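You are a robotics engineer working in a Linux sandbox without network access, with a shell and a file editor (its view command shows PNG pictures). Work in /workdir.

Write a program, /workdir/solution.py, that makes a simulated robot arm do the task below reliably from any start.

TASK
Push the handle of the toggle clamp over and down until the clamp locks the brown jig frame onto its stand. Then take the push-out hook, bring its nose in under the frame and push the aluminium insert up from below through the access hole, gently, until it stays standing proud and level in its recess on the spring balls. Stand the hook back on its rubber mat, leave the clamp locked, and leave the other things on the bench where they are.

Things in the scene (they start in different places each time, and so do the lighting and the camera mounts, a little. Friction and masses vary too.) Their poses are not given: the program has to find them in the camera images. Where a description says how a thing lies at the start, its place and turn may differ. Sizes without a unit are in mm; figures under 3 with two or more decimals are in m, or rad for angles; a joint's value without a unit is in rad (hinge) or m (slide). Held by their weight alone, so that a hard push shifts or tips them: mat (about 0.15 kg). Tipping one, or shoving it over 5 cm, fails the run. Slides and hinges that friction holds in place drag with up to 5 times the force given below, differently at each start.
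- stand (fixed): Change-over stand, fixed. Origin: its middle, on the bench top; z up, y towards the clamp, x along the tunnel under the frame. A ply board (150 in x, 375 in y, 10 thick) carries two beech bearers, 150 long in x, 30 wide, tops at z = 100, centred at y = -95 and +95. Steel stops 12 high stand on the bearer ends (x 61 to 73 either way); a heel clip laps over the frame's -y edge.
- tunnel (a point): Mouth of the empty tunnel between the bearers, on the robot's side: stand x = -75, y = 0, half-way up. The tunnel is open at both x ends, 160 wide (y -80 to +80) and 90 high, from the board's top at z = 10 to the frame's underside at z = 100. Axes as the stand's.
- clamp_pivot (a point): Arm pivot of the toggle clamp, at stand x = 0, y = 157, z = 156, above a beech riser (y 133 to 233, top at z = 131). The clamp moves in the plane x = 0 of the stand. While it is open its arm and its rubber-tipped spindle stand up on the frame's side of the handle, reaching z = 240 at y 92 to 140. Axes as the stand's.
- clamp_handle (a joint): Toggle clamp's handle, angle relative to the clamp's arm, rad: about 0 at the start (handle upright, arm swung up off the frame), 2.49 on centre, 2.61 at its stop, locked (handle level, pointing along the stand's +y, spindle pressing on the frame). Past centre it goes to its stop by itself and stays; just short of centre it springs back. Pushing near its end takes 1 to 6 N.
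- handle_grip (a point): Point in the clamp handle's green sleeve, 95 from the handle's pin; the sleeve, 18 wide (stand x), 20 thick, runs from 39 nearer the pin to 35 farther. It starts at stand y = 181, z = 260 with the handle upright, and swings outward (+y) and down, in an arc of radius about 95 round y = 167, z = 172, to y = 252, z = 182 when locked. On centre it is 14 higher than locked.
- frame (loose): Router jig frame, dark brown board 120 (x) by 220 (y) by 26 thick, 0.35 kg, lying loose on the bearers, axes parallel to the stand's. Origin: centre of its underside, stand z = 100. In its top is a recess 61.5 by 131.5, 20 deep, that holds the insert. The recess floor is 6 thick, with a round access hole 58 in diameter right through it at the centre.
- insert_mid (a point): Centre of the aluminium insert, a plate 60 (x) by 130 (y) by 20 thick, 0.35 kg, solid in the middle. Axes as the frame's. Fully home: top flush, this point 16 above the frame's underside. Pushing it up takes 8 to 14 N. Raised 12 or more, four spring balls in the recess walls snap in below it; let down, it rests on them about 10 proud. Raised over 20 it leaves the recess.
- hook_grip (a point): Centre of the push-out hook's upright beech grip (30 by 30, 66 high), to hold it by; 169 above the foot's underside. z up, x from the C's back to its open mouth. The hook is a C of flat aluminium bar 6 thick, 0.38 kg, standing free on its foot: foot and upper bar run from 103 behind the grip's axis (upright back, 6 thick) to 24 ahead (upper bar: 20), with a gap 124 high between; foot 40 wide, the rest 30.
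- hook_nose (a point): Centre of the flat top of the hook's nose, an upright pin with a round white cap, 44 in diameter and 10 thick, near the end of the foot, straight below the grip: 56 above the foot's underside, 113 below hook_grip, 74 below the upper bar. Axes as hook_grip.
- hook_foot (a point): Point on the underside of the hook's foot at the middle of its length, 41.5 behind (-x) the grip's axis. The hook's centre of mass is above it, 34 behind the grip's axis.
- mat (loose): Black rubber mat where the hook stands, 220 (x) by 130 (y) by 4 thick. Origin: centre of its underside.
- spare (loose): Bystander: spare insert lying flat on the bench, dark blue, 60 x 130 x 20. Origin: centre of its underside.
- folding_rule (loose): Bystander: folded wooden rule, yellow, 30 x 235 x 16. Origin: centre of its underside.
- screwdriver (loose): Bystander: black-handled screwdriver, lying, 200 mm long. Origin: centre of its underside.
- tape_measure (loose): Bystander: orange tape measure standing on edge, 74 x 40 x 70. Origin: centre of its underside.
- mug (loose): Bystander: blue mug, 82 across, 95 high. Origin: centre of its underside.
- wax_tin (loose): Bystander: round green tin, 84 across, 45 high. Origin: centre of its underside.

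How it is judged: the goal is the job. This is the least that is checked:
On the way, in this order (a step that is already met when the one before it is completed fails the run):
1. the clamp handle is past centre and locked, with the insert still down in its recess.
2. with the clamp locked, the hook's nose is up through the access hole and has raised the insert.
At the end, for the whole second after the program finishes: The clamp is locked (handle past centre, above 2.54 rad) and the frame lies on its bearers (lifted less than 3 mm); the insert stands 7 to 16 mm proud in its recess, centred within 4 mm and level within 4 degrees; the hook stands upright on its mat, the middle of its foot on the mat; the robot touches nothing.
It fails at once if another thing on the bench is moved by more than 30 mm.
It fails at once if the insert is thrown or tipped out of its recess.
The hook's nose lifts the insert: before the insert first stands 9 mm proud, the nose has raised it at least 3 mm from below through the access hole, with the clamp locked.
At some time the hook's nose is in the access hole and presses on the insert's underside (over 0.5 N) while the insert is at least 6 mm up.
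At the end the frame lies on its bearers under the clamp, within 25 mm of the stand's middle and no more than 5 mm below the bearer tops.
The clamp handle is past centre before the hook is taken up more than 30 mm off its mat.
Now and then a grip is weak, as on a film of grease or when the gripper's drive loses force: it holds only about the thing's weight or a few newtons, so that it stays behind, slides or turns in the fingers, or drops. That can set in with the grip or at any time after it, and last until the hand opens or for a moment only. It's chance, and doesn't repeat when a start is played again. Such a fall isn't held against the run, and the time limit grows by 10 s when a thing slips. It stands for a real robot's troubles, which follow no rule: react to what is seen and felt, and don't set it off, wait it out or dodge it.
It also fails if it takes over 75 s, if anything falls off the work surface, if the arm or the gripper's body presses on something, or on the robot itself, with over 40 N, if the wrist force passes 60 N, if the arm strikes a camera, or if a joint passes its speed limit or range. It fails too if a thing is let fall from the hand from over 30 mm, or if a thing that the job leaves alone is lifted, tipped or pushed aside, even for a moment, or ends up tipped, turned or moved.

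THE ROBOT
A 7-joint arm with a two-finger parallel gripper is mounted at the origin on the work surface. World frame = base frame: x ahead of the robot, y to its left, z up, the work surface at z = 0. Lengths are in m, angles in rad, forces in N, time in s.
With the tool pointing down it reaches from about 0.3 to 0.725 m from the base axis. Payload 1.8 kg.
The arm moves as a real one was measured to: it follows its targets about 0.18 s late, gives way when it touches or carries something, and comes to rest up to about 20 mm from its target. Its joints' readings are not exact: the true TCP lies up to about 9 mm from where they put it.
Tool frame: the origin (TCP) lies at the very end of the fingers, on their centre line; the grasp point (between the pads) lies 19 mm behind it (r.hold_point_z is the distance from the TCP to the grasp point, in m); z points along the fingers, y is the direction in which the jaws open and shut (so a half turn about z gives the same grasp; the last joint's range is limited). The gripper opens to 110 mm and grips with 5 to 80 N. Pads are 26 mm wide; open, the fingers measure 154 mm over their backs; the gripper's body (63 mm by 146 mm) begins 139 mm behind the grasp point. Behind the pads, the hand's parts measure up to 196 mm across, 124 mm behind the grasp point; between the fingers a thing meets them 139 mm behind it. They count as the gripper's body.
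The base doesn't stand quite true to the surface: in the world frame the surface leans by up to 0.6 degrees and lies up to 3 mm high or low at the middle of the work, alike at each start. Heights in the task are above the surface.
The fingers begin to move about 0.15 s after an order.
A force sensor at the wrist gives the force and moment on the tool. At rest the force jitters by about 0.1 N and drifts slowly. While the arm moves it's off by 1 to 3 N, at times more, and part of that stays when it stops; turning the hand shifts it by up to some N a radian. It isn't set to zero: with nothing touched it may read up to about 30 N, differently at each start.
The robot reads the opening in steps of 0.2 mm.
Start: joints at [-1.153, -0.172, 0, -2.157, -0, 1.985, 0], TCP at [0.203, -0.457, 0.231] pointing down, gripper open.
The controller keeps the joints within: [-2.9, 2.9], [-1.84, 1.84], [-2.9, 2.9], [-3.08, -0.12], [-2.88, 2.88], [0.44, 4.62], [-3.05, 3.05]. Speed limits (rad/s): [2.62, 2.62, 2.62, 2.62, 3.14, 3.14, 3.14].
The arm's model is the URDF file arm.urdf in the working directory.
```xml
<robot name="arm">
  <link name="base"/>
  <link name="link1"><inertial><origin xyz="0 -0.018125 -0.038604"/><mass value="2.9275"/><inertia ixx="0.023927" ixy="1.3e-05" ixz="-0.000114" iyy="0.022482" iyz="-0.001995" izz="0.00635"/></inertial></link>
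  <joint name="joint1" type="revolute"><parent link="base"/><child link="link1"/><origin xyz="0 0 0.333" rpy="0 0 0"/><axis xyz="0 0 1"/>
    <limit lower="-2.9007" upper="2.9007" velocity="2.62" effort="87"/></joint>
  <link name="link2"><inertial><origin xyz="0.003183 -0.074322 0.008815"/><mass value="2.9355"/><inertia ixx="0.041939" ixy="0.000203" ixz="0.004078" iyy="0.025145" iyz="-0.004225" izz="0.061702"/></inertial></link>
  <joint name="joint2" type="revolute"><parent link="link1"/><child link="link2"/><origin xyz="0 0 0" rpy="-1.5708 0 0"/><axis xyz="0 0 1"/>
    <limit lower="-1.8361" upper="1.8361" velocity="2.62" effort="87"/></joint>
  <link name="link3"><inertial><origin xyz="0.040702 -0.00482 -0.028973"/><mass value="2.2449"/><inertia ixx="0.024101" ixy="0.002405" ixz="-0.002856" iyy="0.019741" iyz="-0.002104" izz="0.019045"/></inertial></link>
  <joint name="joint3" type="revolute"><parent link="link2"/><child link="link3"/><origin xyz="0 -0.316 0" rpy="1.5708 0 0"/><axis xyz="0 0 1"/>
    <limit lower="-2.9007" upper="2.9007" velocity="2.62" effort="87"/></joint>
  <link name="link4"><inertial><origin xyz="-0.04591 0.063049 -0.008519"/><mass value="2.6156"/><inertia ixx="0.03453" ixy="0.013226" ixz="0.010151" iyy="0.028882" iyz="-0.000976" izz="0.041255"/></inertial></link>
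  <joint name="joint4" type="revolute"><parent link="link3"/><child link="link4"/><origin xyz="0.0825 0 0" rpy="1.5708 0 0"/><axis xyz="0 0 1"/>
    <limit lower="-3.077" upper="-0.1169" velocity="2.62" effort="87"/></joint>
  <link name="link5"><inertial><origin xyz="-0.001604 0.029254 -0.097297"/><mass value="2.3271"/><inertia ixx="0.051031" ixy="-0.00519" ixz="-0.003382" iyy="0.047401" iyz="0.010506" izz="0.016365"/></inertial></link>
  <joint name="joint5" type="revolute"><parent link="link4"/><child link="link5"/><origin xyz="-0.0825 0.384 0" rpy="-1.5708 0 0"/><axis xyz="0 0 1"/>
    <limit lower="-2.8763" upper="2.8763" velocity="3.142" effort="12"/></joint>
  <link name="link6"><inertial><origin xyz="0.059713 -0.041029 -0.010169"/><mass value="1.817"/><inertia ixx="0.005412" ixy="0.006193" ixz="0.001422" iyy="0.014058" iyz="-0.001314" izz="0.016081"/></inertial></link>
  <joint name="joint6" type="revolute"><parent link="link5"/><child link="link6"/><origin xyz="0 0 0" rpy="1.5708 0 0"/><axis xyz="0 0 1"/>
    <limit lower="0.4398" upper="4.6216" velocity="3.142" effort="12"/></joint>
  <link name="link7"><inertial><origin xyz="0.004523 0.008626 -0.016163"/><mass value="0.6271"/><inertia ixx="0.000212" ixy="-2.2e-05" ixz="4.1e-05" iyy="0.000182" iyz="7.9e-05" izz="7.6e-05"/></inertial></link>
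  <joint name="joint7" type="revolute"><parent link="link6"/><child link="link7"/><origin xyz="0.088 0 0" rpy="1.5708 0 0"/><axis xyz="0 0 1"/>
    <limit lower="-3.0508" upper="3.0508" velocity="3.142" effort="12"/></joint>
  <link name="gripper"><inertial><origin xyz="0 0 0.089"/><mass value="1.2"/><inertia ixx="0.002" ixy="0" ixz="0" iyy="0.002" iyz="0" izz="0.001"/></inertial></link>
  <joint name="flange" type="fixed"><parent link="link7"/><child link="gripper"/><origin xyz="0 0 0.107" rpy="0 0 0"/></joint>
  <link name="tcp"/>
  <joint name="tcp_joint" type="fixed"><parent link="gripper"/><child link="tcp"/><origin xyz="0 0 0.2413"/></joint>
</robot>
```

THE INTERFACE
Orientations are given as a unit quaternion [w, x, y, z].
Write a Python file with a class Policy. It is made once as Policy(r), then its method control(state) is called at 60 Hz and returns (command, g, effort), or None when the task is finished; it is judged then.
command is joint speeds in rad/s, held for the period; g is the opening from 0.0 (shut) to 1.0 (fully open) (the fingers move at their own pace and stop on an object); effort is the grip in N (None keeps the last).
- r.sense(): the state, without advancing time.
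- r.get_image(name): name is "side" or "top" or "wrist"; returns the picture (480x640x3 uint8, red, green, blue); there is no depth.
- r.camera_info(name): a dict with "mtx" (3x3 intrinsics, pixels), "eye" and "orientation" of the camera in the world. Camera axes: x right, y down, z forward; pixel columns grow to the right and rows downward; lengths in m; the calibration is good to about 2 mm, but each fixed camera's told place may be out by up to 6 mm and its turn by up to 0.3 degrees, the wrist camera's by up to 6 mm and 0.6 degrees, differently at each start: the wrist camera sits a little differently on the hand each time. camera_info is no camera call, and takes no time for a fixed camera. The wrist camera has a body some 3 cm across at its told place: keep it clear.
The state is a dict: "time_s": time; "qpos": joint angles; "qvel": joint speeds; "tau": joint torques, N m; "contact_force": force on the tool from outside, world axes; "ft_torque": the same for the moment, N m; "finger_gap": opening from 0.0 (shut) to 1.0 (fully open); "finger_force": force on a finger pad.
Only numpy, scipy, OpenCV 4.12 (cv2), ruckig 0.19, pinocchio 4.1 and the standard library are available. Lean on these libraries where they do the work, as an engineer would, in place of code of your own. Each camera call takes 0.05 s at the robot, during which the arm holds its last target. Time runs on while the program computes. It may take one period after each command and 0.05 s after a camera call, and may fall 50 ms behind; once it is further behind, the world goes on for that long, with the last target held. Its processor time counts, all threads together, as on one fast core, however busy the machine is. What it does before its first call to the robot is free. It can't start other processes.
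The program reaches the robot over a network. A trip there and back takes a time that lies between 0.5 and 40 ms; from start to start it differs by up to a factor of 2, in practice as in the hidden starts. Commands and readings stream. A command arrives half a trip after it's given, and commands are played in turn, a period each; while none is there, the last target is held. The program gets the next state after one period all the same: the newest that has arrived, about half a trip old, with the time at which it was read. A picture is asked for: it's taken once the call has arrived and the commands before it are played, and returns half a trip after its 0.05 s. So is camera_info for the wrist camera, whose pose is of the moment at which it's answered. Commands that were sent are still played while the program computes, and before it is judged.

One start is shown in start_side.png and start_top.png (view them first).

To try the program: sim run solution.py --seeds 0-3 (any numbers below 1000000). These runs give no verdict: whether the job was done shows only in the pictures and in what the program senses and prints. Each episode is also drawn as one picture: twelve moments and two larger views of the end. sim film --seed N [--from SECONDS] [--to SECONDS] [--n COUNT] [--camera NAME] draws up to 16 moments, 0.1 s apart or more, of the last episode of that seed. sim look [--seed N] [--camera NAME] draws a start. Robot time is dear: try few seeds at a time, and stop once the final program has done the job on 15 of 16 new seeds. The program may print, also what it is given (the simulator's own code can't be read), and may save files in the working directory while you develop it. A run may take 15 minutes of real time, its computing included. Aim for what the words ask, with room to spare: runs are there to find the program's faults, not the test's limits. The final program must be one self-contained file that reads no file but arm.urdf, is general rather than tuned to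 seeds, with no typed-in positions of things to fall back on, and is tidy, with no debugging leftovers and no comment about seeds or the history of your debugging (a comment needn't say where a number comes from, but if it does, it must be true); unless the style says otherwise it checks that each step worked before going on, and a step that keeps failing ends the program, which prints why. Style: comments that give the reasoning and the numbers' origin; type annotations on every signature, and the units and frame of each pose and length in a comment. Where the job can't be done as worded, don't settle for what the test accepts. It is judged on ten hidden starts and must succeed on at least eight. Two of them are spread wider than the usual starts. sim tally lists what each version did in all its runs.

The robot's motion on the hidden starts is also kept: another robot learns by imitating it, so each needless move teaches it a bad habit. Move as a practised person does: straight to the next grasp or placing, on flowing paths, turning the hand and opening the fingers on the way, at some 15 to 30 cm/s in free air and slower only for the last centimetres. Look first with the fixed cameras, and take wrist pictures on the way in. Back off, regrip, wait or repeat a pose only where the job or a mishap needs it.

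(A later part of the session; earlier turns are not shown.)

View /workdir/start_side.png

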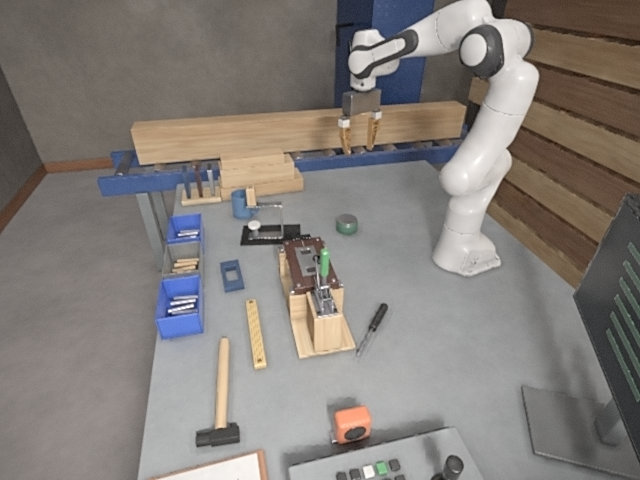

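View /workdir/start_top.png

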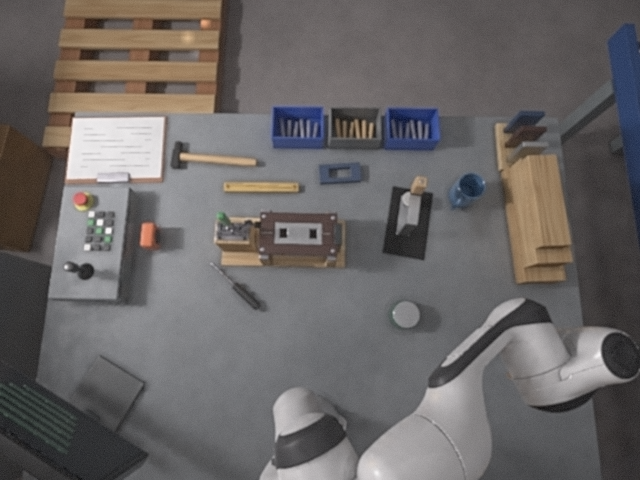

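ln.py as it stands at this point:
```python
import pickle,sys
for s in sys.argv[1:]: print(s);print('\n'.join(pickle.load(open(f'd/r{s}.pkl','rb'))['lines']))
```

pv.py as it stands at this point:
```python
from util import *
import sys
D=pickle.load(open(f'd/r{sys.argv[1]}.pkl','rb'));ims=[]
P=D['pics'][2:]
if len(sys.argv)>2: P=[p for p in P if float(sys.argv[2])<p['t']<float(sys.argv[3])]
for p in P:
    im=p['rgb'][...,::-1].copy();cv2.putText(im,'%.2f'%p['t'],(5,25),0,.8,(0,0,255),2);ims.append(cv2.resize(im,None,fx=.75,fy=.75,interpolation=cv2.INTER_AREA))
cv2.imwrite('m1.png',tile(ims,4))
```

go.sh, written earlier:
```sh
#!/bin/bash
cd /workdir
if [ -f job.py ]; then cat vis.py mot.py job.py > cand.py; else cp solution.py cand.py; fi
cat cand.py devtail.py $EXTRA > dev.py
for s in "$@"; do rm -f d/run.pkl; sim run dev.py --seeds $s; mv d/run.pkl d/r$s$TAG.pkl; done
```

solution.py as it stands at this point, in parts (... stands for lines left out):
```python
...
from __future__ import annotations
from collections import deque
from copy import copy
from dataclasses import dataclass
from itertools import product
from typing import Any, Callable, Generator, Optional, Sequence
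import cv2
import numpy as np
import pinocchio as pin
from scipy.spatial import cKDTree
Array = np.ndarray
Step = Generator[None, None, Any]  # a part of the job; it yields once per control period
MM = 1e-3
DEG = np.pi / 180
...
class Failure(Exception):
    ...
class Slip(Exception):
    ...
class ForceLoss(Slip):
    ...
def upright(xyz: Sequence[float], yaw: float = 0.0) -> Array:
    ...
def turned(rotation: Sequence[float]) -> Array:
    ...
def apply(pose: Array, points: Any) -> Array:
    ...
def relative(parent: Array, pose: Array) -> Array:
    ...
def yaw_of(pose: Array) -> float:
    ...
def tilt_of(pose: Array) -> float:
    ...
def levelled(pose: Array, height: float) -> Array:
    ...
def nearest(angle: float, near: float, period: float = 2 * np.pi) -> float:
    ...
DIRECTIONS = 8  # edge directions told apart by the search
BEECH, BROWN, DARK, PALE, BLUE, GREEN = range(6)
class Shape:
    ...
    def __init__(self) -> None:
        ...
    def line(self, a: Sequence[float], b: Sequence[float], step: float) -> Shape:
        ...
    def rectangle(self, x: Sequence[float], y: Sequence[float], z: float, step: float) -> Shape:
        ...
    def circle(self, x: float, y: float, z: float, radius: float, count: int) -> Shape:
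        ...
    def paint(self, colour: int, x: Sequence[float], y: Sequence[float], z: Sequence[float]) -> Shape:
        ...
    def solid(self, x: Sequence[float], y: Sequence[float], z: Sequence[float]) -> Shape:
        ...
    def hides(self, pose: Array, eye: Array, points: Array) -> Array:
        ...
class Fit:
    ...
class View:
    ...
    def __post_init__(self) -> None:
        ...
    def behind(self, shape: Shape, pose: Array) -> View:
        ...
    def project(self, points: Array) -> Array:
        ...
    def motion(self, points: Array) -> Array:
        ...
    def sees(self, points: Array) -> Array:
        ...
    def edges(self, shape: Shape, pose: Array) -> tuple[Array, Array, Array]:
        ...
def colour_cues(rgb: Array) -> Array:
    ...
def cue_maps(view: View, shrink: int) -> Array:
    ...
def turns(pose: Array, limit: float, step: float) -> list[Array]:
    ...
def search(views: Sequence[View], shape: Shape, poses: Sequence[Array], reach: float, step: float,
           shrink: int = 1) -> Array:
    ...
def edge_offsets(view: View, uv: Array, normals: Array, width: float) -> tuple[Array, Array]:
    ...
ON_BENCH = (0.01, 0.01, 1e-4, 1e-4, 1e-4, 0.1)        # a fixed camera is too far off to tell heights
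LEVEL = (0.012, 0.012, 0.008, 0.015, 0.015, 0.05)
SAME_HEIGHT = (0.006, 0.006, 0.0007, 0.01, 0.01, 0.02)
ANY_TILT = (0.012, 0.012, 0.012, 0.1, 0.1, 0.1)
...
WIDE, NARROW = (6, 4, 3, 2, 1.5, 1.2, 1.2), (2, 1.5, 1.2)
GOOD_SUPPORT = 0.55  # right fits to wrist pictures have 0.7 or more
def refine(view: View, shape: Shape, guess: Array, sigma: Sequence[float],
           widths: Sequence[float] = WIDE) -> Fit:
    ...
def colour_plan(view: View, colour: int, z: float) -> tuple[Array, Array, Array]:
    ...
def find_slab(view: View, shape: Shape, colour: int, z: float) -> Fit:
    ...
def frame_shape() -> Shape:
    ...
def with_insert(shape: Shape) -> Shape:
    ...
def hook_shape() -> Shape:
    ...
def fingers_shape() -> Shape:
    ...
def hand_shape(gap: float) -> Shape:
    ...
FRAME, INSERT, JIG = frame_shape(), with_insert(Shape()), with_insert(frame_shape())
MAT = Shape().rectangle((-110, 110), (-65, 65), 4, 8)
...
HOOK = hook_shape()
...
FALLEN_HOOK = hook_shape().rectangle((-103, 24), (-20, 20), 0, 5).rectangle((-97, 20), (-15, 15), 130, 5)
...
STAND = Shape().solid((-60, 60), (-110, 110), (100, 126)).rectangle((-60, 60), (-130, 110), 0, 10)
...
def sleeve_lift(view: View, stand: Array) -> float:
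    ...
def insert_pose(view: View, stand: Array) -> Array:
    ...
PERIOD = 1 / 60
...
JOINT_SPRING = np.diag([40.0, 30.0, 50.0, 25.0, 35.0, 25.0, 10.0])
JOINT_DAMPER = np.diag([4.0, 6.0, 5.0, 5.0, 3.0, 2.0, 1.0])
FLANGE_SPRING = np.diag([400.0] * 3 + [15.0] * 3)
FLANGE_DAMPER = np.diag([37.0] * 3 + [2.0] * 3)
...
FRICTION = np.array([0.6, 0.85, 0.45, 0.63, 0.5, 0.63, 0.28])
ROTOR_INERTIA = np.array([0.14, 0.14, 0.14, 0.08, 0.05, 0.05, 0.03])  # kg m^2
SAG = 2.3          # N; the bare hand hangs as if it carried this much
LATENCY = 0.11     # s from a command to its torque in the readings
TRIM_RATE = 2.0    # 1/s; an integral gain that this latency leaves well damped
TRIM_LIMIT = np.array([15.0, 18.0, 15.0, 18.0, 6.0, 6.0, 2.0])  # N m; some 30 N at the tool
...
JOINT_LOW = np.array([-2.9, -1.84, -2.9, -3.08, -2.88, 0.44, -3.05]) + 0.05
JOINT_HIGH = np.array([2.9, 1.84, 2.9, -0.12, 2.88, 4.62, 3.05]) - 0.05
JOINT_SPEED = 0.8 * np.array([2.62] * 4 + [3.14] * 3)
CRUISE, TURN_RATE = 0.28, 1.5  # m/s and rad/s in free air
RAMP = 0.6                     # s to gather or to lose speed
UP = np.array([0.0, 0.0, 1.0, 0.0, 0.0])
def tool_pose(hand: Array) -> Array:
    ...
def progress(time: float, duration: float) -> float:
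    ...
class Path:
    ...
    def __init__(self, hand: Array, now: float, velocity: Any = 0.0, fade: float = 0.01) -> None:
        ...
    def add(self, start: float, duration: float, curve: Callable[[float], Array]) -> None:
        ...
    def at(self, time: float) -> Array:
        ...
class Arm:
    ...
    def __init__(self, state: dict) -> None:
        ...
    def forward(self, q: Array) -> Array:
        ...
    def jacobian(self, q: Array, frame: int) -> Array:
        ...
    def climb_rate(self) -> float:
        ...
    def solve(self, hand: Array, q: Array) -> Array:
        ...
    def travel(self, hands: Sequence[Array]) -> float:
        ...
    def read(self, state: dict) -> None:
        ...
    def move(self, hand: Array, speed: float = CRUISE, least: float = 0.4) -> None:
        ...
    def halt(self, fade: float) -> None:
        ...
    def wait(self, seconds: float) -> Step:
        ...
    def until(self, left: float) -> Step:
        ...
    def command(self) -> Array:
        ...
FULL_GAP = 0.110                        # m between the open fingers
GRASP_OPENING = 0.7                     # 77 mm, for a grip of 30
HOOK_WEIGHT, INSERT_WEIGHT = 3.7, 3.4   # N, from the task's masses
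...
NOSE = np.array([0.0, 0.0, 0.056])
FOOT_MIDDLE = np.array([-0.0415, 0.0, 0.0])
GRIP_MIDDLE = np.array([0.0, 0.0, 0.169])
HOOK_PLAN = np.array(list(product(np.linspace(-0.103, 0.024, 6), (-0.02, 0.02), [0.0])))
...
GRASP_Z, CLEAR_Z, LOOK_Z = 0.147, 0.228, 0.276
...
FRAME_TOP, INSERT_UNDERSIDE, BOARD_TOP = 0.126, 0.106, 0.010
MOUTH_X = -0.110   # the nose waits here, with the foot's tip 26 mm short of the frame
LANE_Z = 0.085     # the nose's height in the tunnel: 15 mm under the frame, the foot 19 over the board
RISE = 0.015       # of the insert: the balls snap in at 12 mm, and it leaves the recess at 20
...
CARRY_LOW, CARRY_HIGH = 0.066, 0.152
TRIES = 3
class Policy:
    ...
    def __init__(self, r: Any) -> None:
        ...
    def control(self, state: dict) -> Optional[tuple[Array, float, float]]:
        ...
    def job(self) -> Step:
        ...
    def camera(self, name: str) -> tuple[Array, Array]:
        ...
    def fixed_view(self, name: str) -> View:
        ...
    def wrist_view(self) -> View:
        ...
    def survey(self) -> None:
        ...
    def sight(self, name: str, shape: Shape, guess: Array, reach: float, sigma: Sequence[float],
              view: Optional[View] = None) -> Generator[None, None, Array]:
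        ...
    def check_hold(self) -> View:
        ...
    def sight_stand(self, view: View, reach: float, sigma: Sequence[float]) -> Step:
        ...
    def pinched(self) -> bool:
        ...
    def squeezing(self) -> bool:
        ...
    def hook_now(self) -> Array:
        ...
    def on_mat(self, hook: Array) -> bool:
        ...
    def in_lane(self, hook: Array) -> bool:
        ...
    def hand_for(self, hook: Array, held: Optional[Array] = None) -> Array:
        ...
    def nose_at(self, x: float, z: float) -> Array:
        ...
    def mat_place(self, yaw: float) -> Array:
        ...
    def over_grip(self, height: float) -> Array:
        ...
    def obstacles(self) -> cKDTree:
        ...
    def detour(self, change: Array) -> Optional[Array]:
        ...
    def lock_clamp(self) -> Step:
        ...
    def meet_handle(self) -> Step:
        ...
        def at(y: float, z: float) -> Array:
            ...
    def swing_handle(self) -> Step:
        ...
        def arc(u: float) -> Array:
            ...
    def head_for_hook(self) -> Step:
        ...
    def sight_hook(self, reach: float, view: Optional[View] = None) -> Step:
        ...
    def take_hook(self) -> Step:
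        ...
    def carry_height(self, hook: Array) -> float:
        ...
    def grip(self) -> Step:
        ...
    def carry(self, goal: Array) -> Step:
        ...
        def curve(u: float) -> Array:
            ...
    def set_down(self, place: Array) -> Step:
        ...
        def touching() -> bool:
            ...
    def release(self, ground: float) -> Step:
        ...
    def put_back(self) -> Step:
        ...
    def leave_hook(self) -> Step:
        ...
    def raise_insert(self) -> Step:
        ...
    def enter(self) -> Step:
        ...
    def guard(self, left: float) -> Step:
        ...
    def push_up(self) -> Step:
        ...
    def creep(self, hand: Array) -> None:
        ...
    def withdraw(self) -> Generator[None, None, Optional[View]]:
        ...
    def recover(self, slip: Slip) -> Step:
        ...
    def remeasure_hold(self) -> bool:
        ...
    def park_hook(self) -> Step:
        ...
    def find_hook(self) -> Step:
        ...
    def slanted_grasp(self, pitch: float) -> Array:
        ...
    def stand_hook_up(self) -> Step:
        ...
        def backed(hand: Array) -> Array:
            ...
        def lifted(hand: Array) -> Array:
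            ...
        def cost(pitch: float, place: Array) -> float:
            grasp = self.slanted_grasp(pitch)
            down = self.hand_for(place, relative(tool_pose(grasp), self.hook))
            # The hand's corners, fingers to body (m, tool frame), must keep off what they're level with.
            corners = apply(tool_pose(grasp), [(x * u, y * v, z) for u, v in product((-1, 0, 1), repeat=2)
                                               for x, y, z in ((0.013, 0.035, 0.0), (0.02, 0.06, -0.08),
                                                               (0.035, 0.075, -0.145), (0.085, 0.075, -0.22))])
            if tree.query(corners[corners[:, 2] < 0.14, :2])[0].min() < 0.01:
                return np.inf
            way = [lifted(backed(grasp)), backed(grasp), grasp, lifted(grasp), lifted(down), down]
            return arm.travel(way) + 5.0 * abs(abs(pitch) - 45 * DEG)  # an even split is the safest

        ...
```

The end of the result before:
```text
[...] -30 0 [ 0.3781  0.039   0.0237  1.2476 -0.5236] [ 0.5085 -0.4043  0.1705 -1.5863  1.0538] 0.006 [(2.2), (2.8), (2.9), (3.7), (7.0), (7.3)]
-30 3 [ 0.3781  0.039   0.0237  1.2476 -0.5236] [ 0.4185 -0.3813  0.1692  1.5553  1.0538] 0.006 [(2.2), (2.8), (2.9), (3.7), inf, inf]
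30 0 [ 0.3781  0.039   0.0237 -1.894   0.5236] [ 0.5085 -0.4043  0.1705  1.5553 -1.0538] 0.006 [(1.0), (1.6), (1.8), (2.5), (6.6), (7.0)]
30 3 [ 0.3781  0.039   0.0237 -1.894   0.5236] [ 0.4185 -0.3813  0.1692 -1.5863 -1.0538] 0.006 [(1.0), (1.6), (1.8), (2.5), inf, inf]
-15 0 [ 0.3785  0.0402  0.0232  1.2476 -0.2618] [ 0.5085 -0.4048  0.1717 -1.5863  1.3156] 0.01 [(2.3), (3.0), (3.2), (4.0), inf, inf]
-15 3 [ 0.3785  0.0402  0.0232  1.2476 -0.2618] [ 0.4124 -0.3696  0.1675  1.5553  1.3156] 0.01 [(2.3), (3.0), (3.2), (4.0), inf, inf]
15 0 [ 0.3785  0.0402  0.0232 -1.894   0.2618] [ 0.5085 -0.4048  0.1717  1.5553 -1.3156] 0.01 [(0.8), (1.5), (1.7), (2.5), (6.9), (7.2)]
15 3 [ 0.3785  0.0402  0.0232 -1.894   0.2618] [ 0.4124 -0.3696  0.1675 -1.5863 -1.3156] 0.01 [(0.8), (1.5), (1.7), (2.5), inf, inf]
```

```bash
cd /workdir; sed -i 's/:2\])\[0\].min() < 0.01:/:2])[0].min() < 0.008:/' solution.py; echo "BACK=False;SPOT=(-.16,-.19);TURN=12;PITCH=25" > i1.py; EXTRA="inj2.py i1.py" TAG=a ./go.sh 12; python3 ln.py 12a | tail -n +11;python3 pv.py 12a 12 40
```

View /workdir/m1.png

```text
seed 12: ran (26.64 s, 0.81 s of it while the program computed)
  peaks (forces smoothed over 0.04 s; joint_speed as a share of its limit): {'wrist_N': 9.8, 'joint_speed': 0.46}
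  printed:
    Recovering: the grip has lost its force.
    Done: the clamp is locked, the insert stands proud, the hook is on its mat.
    {'sleeve': -2.4, 'moved': 1.8, 'bow': [(-60.0, 0.0), (-75.0, 0.0)], 'push': ['t 15.9 touch 106.3 top 15.0 F 5.6 lat 3.7'], 'proud,tilt': [(9.4, 0.3)]} min sup (0.73, 'HOOK')
seed 12 drawn, picture: /workdir/pics/film_42_12.png
1 run
11.12 HOOK [ 423.2 -407.8   90.5] -173.6 tilt 1.3 sup 0.83
11.81 HOOK [ 422.  -407.4  125.7] -173.5 tilt 1.3 sup 0.86
14.46 HOOK [425.3 110.  108.9] -10.1 tilt 1.1 sup 0.73
14.46 JIG [535.7  90.8 128.2] -9.3 tilt 0.3 sup 0.91
15.65 HOOK [525.   92.7  87. ] -9.8 tilt 1.3 sup 0.88
15.65 JIG [534.7  90.9 128.1] -9.4 tilt 0.1 sup 0.86
19.55 HOOK [534.8  90.9  95.7] -9.7 tilt 1.2 sup 0.86
20.52 HOOK [436.2 106.2  87.9] -9.5 tilt 0.9 sup 0.78
20.52 FRAME [535.5  90.7 128.4] -9.4 tilt 0.0 sup 0.95
23.63 HOOK [ 508.  -412.4   99.1] -1.5 tilt 1.7 sup 0.83
25.27 HOOK [ 510.1 -414.    67.7] -2.2 tilt 2.9 sup 0.81
```

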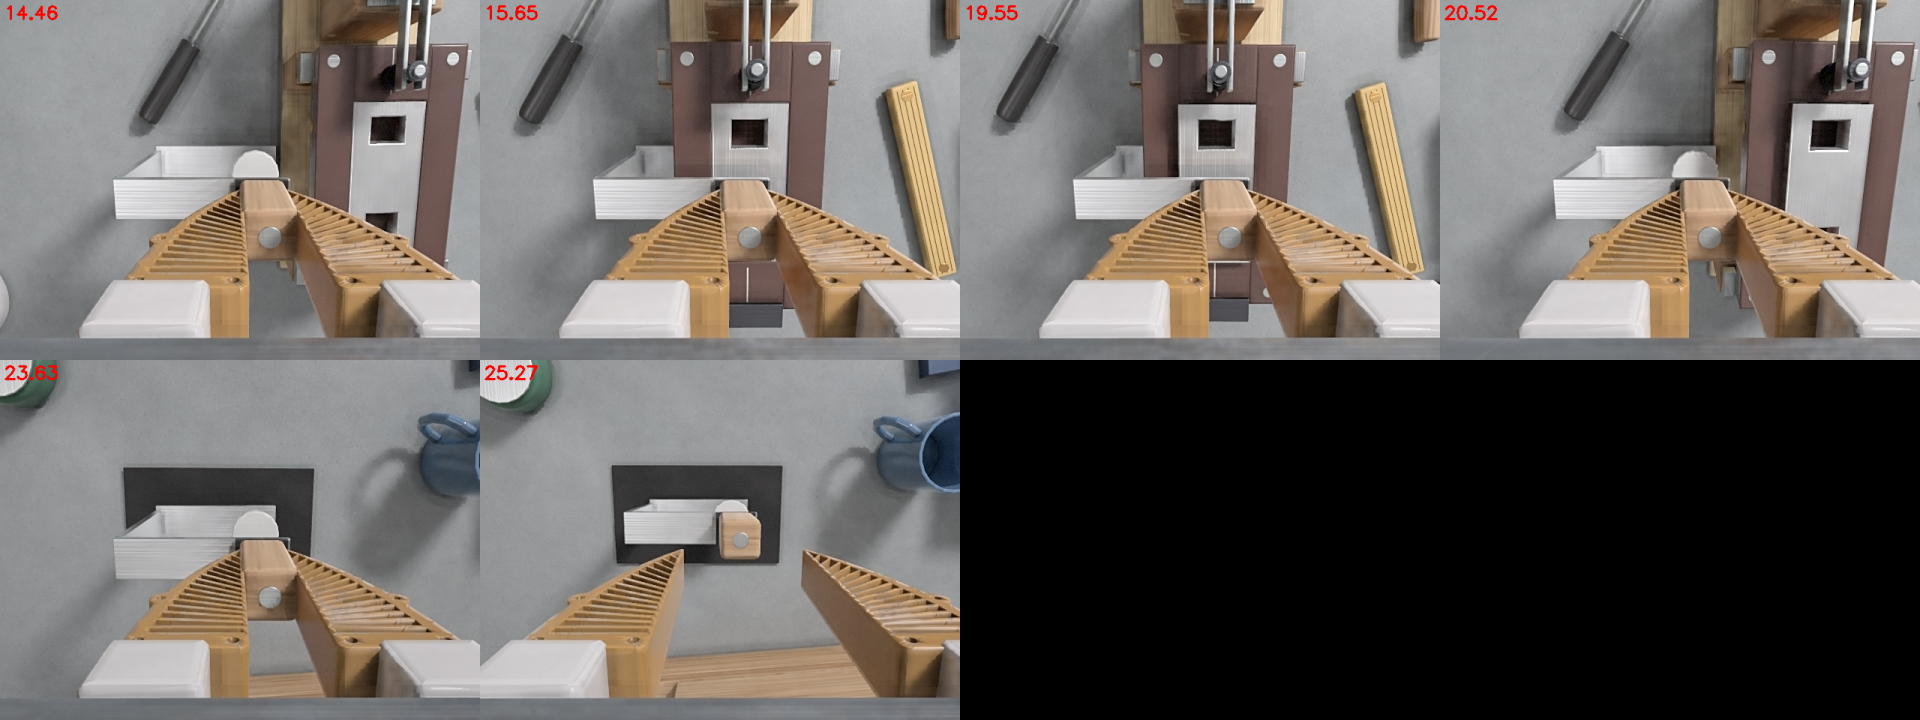

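```bash
cd /workdir; cp d/r12a.pkl d/r12n.pkl; EXTRA="inj2.py i1.py" TAG=a ./go.sh 12; python3 ln.py 12a | tail -n +11;python3 pv.py 12a 12 40
```

View /workdir/m1.png

```text
seed 12: ran (45.23 s, 2.76 s of it while the program computed)
  peaks (forces smoothed over 0.04 s; joint_speed as a share of its limit): {'wrist_N': 10.28, 'joint_speed': 0.82}
  printed:
    dropped 15.150033333333274
    Recovering: the fingers have closed on nothing.
    Done: the clamp is locked, the insert stands proud, the hook is on its mat.
    {'sleeve': -2.3, 'moved': 2.7, 'bow': [(-75.0, 0.0), (-75.0, 0.0)], 'push': ['t 34.5 touch 106.2 top 14.6 F 6.5 lat 3.7'], 'proud,tilt': [(9.2, 0.3)]} min sup (0.41, 'HOOK')
seed 12 drawn, picture: /workdir/pics/film_43_12.png
1 run
11.13 HOOK [ 423.4 -407.6   90.4] -173.9 tilt 1.3 sup 0.86
17.57 HOOK [464.4 -39.2  65.5] 173.1 tilt 2.1 sup 0.41
17.57 FALLEN [283.9  38.1  21. ] -154.3 tilt 90.4 sup 0.92
21.58 FALLEN [281.5  47.   22.7] -153.5 tilt 91.9 sup 0.65
27.08 HOOK [ 511.5 -414.5  228.3] -1.5 tilt 0.2 sup 0.74
27.84 HOOK [ 506.2 -412.3  112.6] -2.5 tilt 0.2 sup 0.77
29.21 HOOK [ 505.9 -417.9   67.2] -3.7 tilt 0.3 sup 0.79
30.36 HOOK [ 506.8 -421.6   90.2] -3.8 tilt 1.4 sup 0.88
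33.07 HOOK [425.4 110.7 110. ] -9.8 tilt 1.4 sup 0.8
33.07 JIG [535.6  90.8 129.2] -9.3 tilt 0.2 sup 0.92
34.28 HOOK [525.4  92.9  88.5] -9.3 tilt 1.3 sup 0.85
34.28 JIG [535.1  90.8 129.1] -9.4 tilt 0.1 sup 0.74
38.09 HOOK [534.8  91.3  96.7] -9.4 tilt 1.6 sup 0.85
39.06 HOOK [436.6 106.5  88.1] -9.5 tilt 1.7 sup 0.82
39.06 FRAME [535.   90.7 129.3] -9.4 tilt 0.1 sup 0.95
42.17 HOOK [ 508.2 -412.5   99.9] -2.0 tilt 1.3 sup 0.82
43.83 HOOK [ 509.9 -417.2   67. ] -2.1 tilt 1.5 sup 0.82
```

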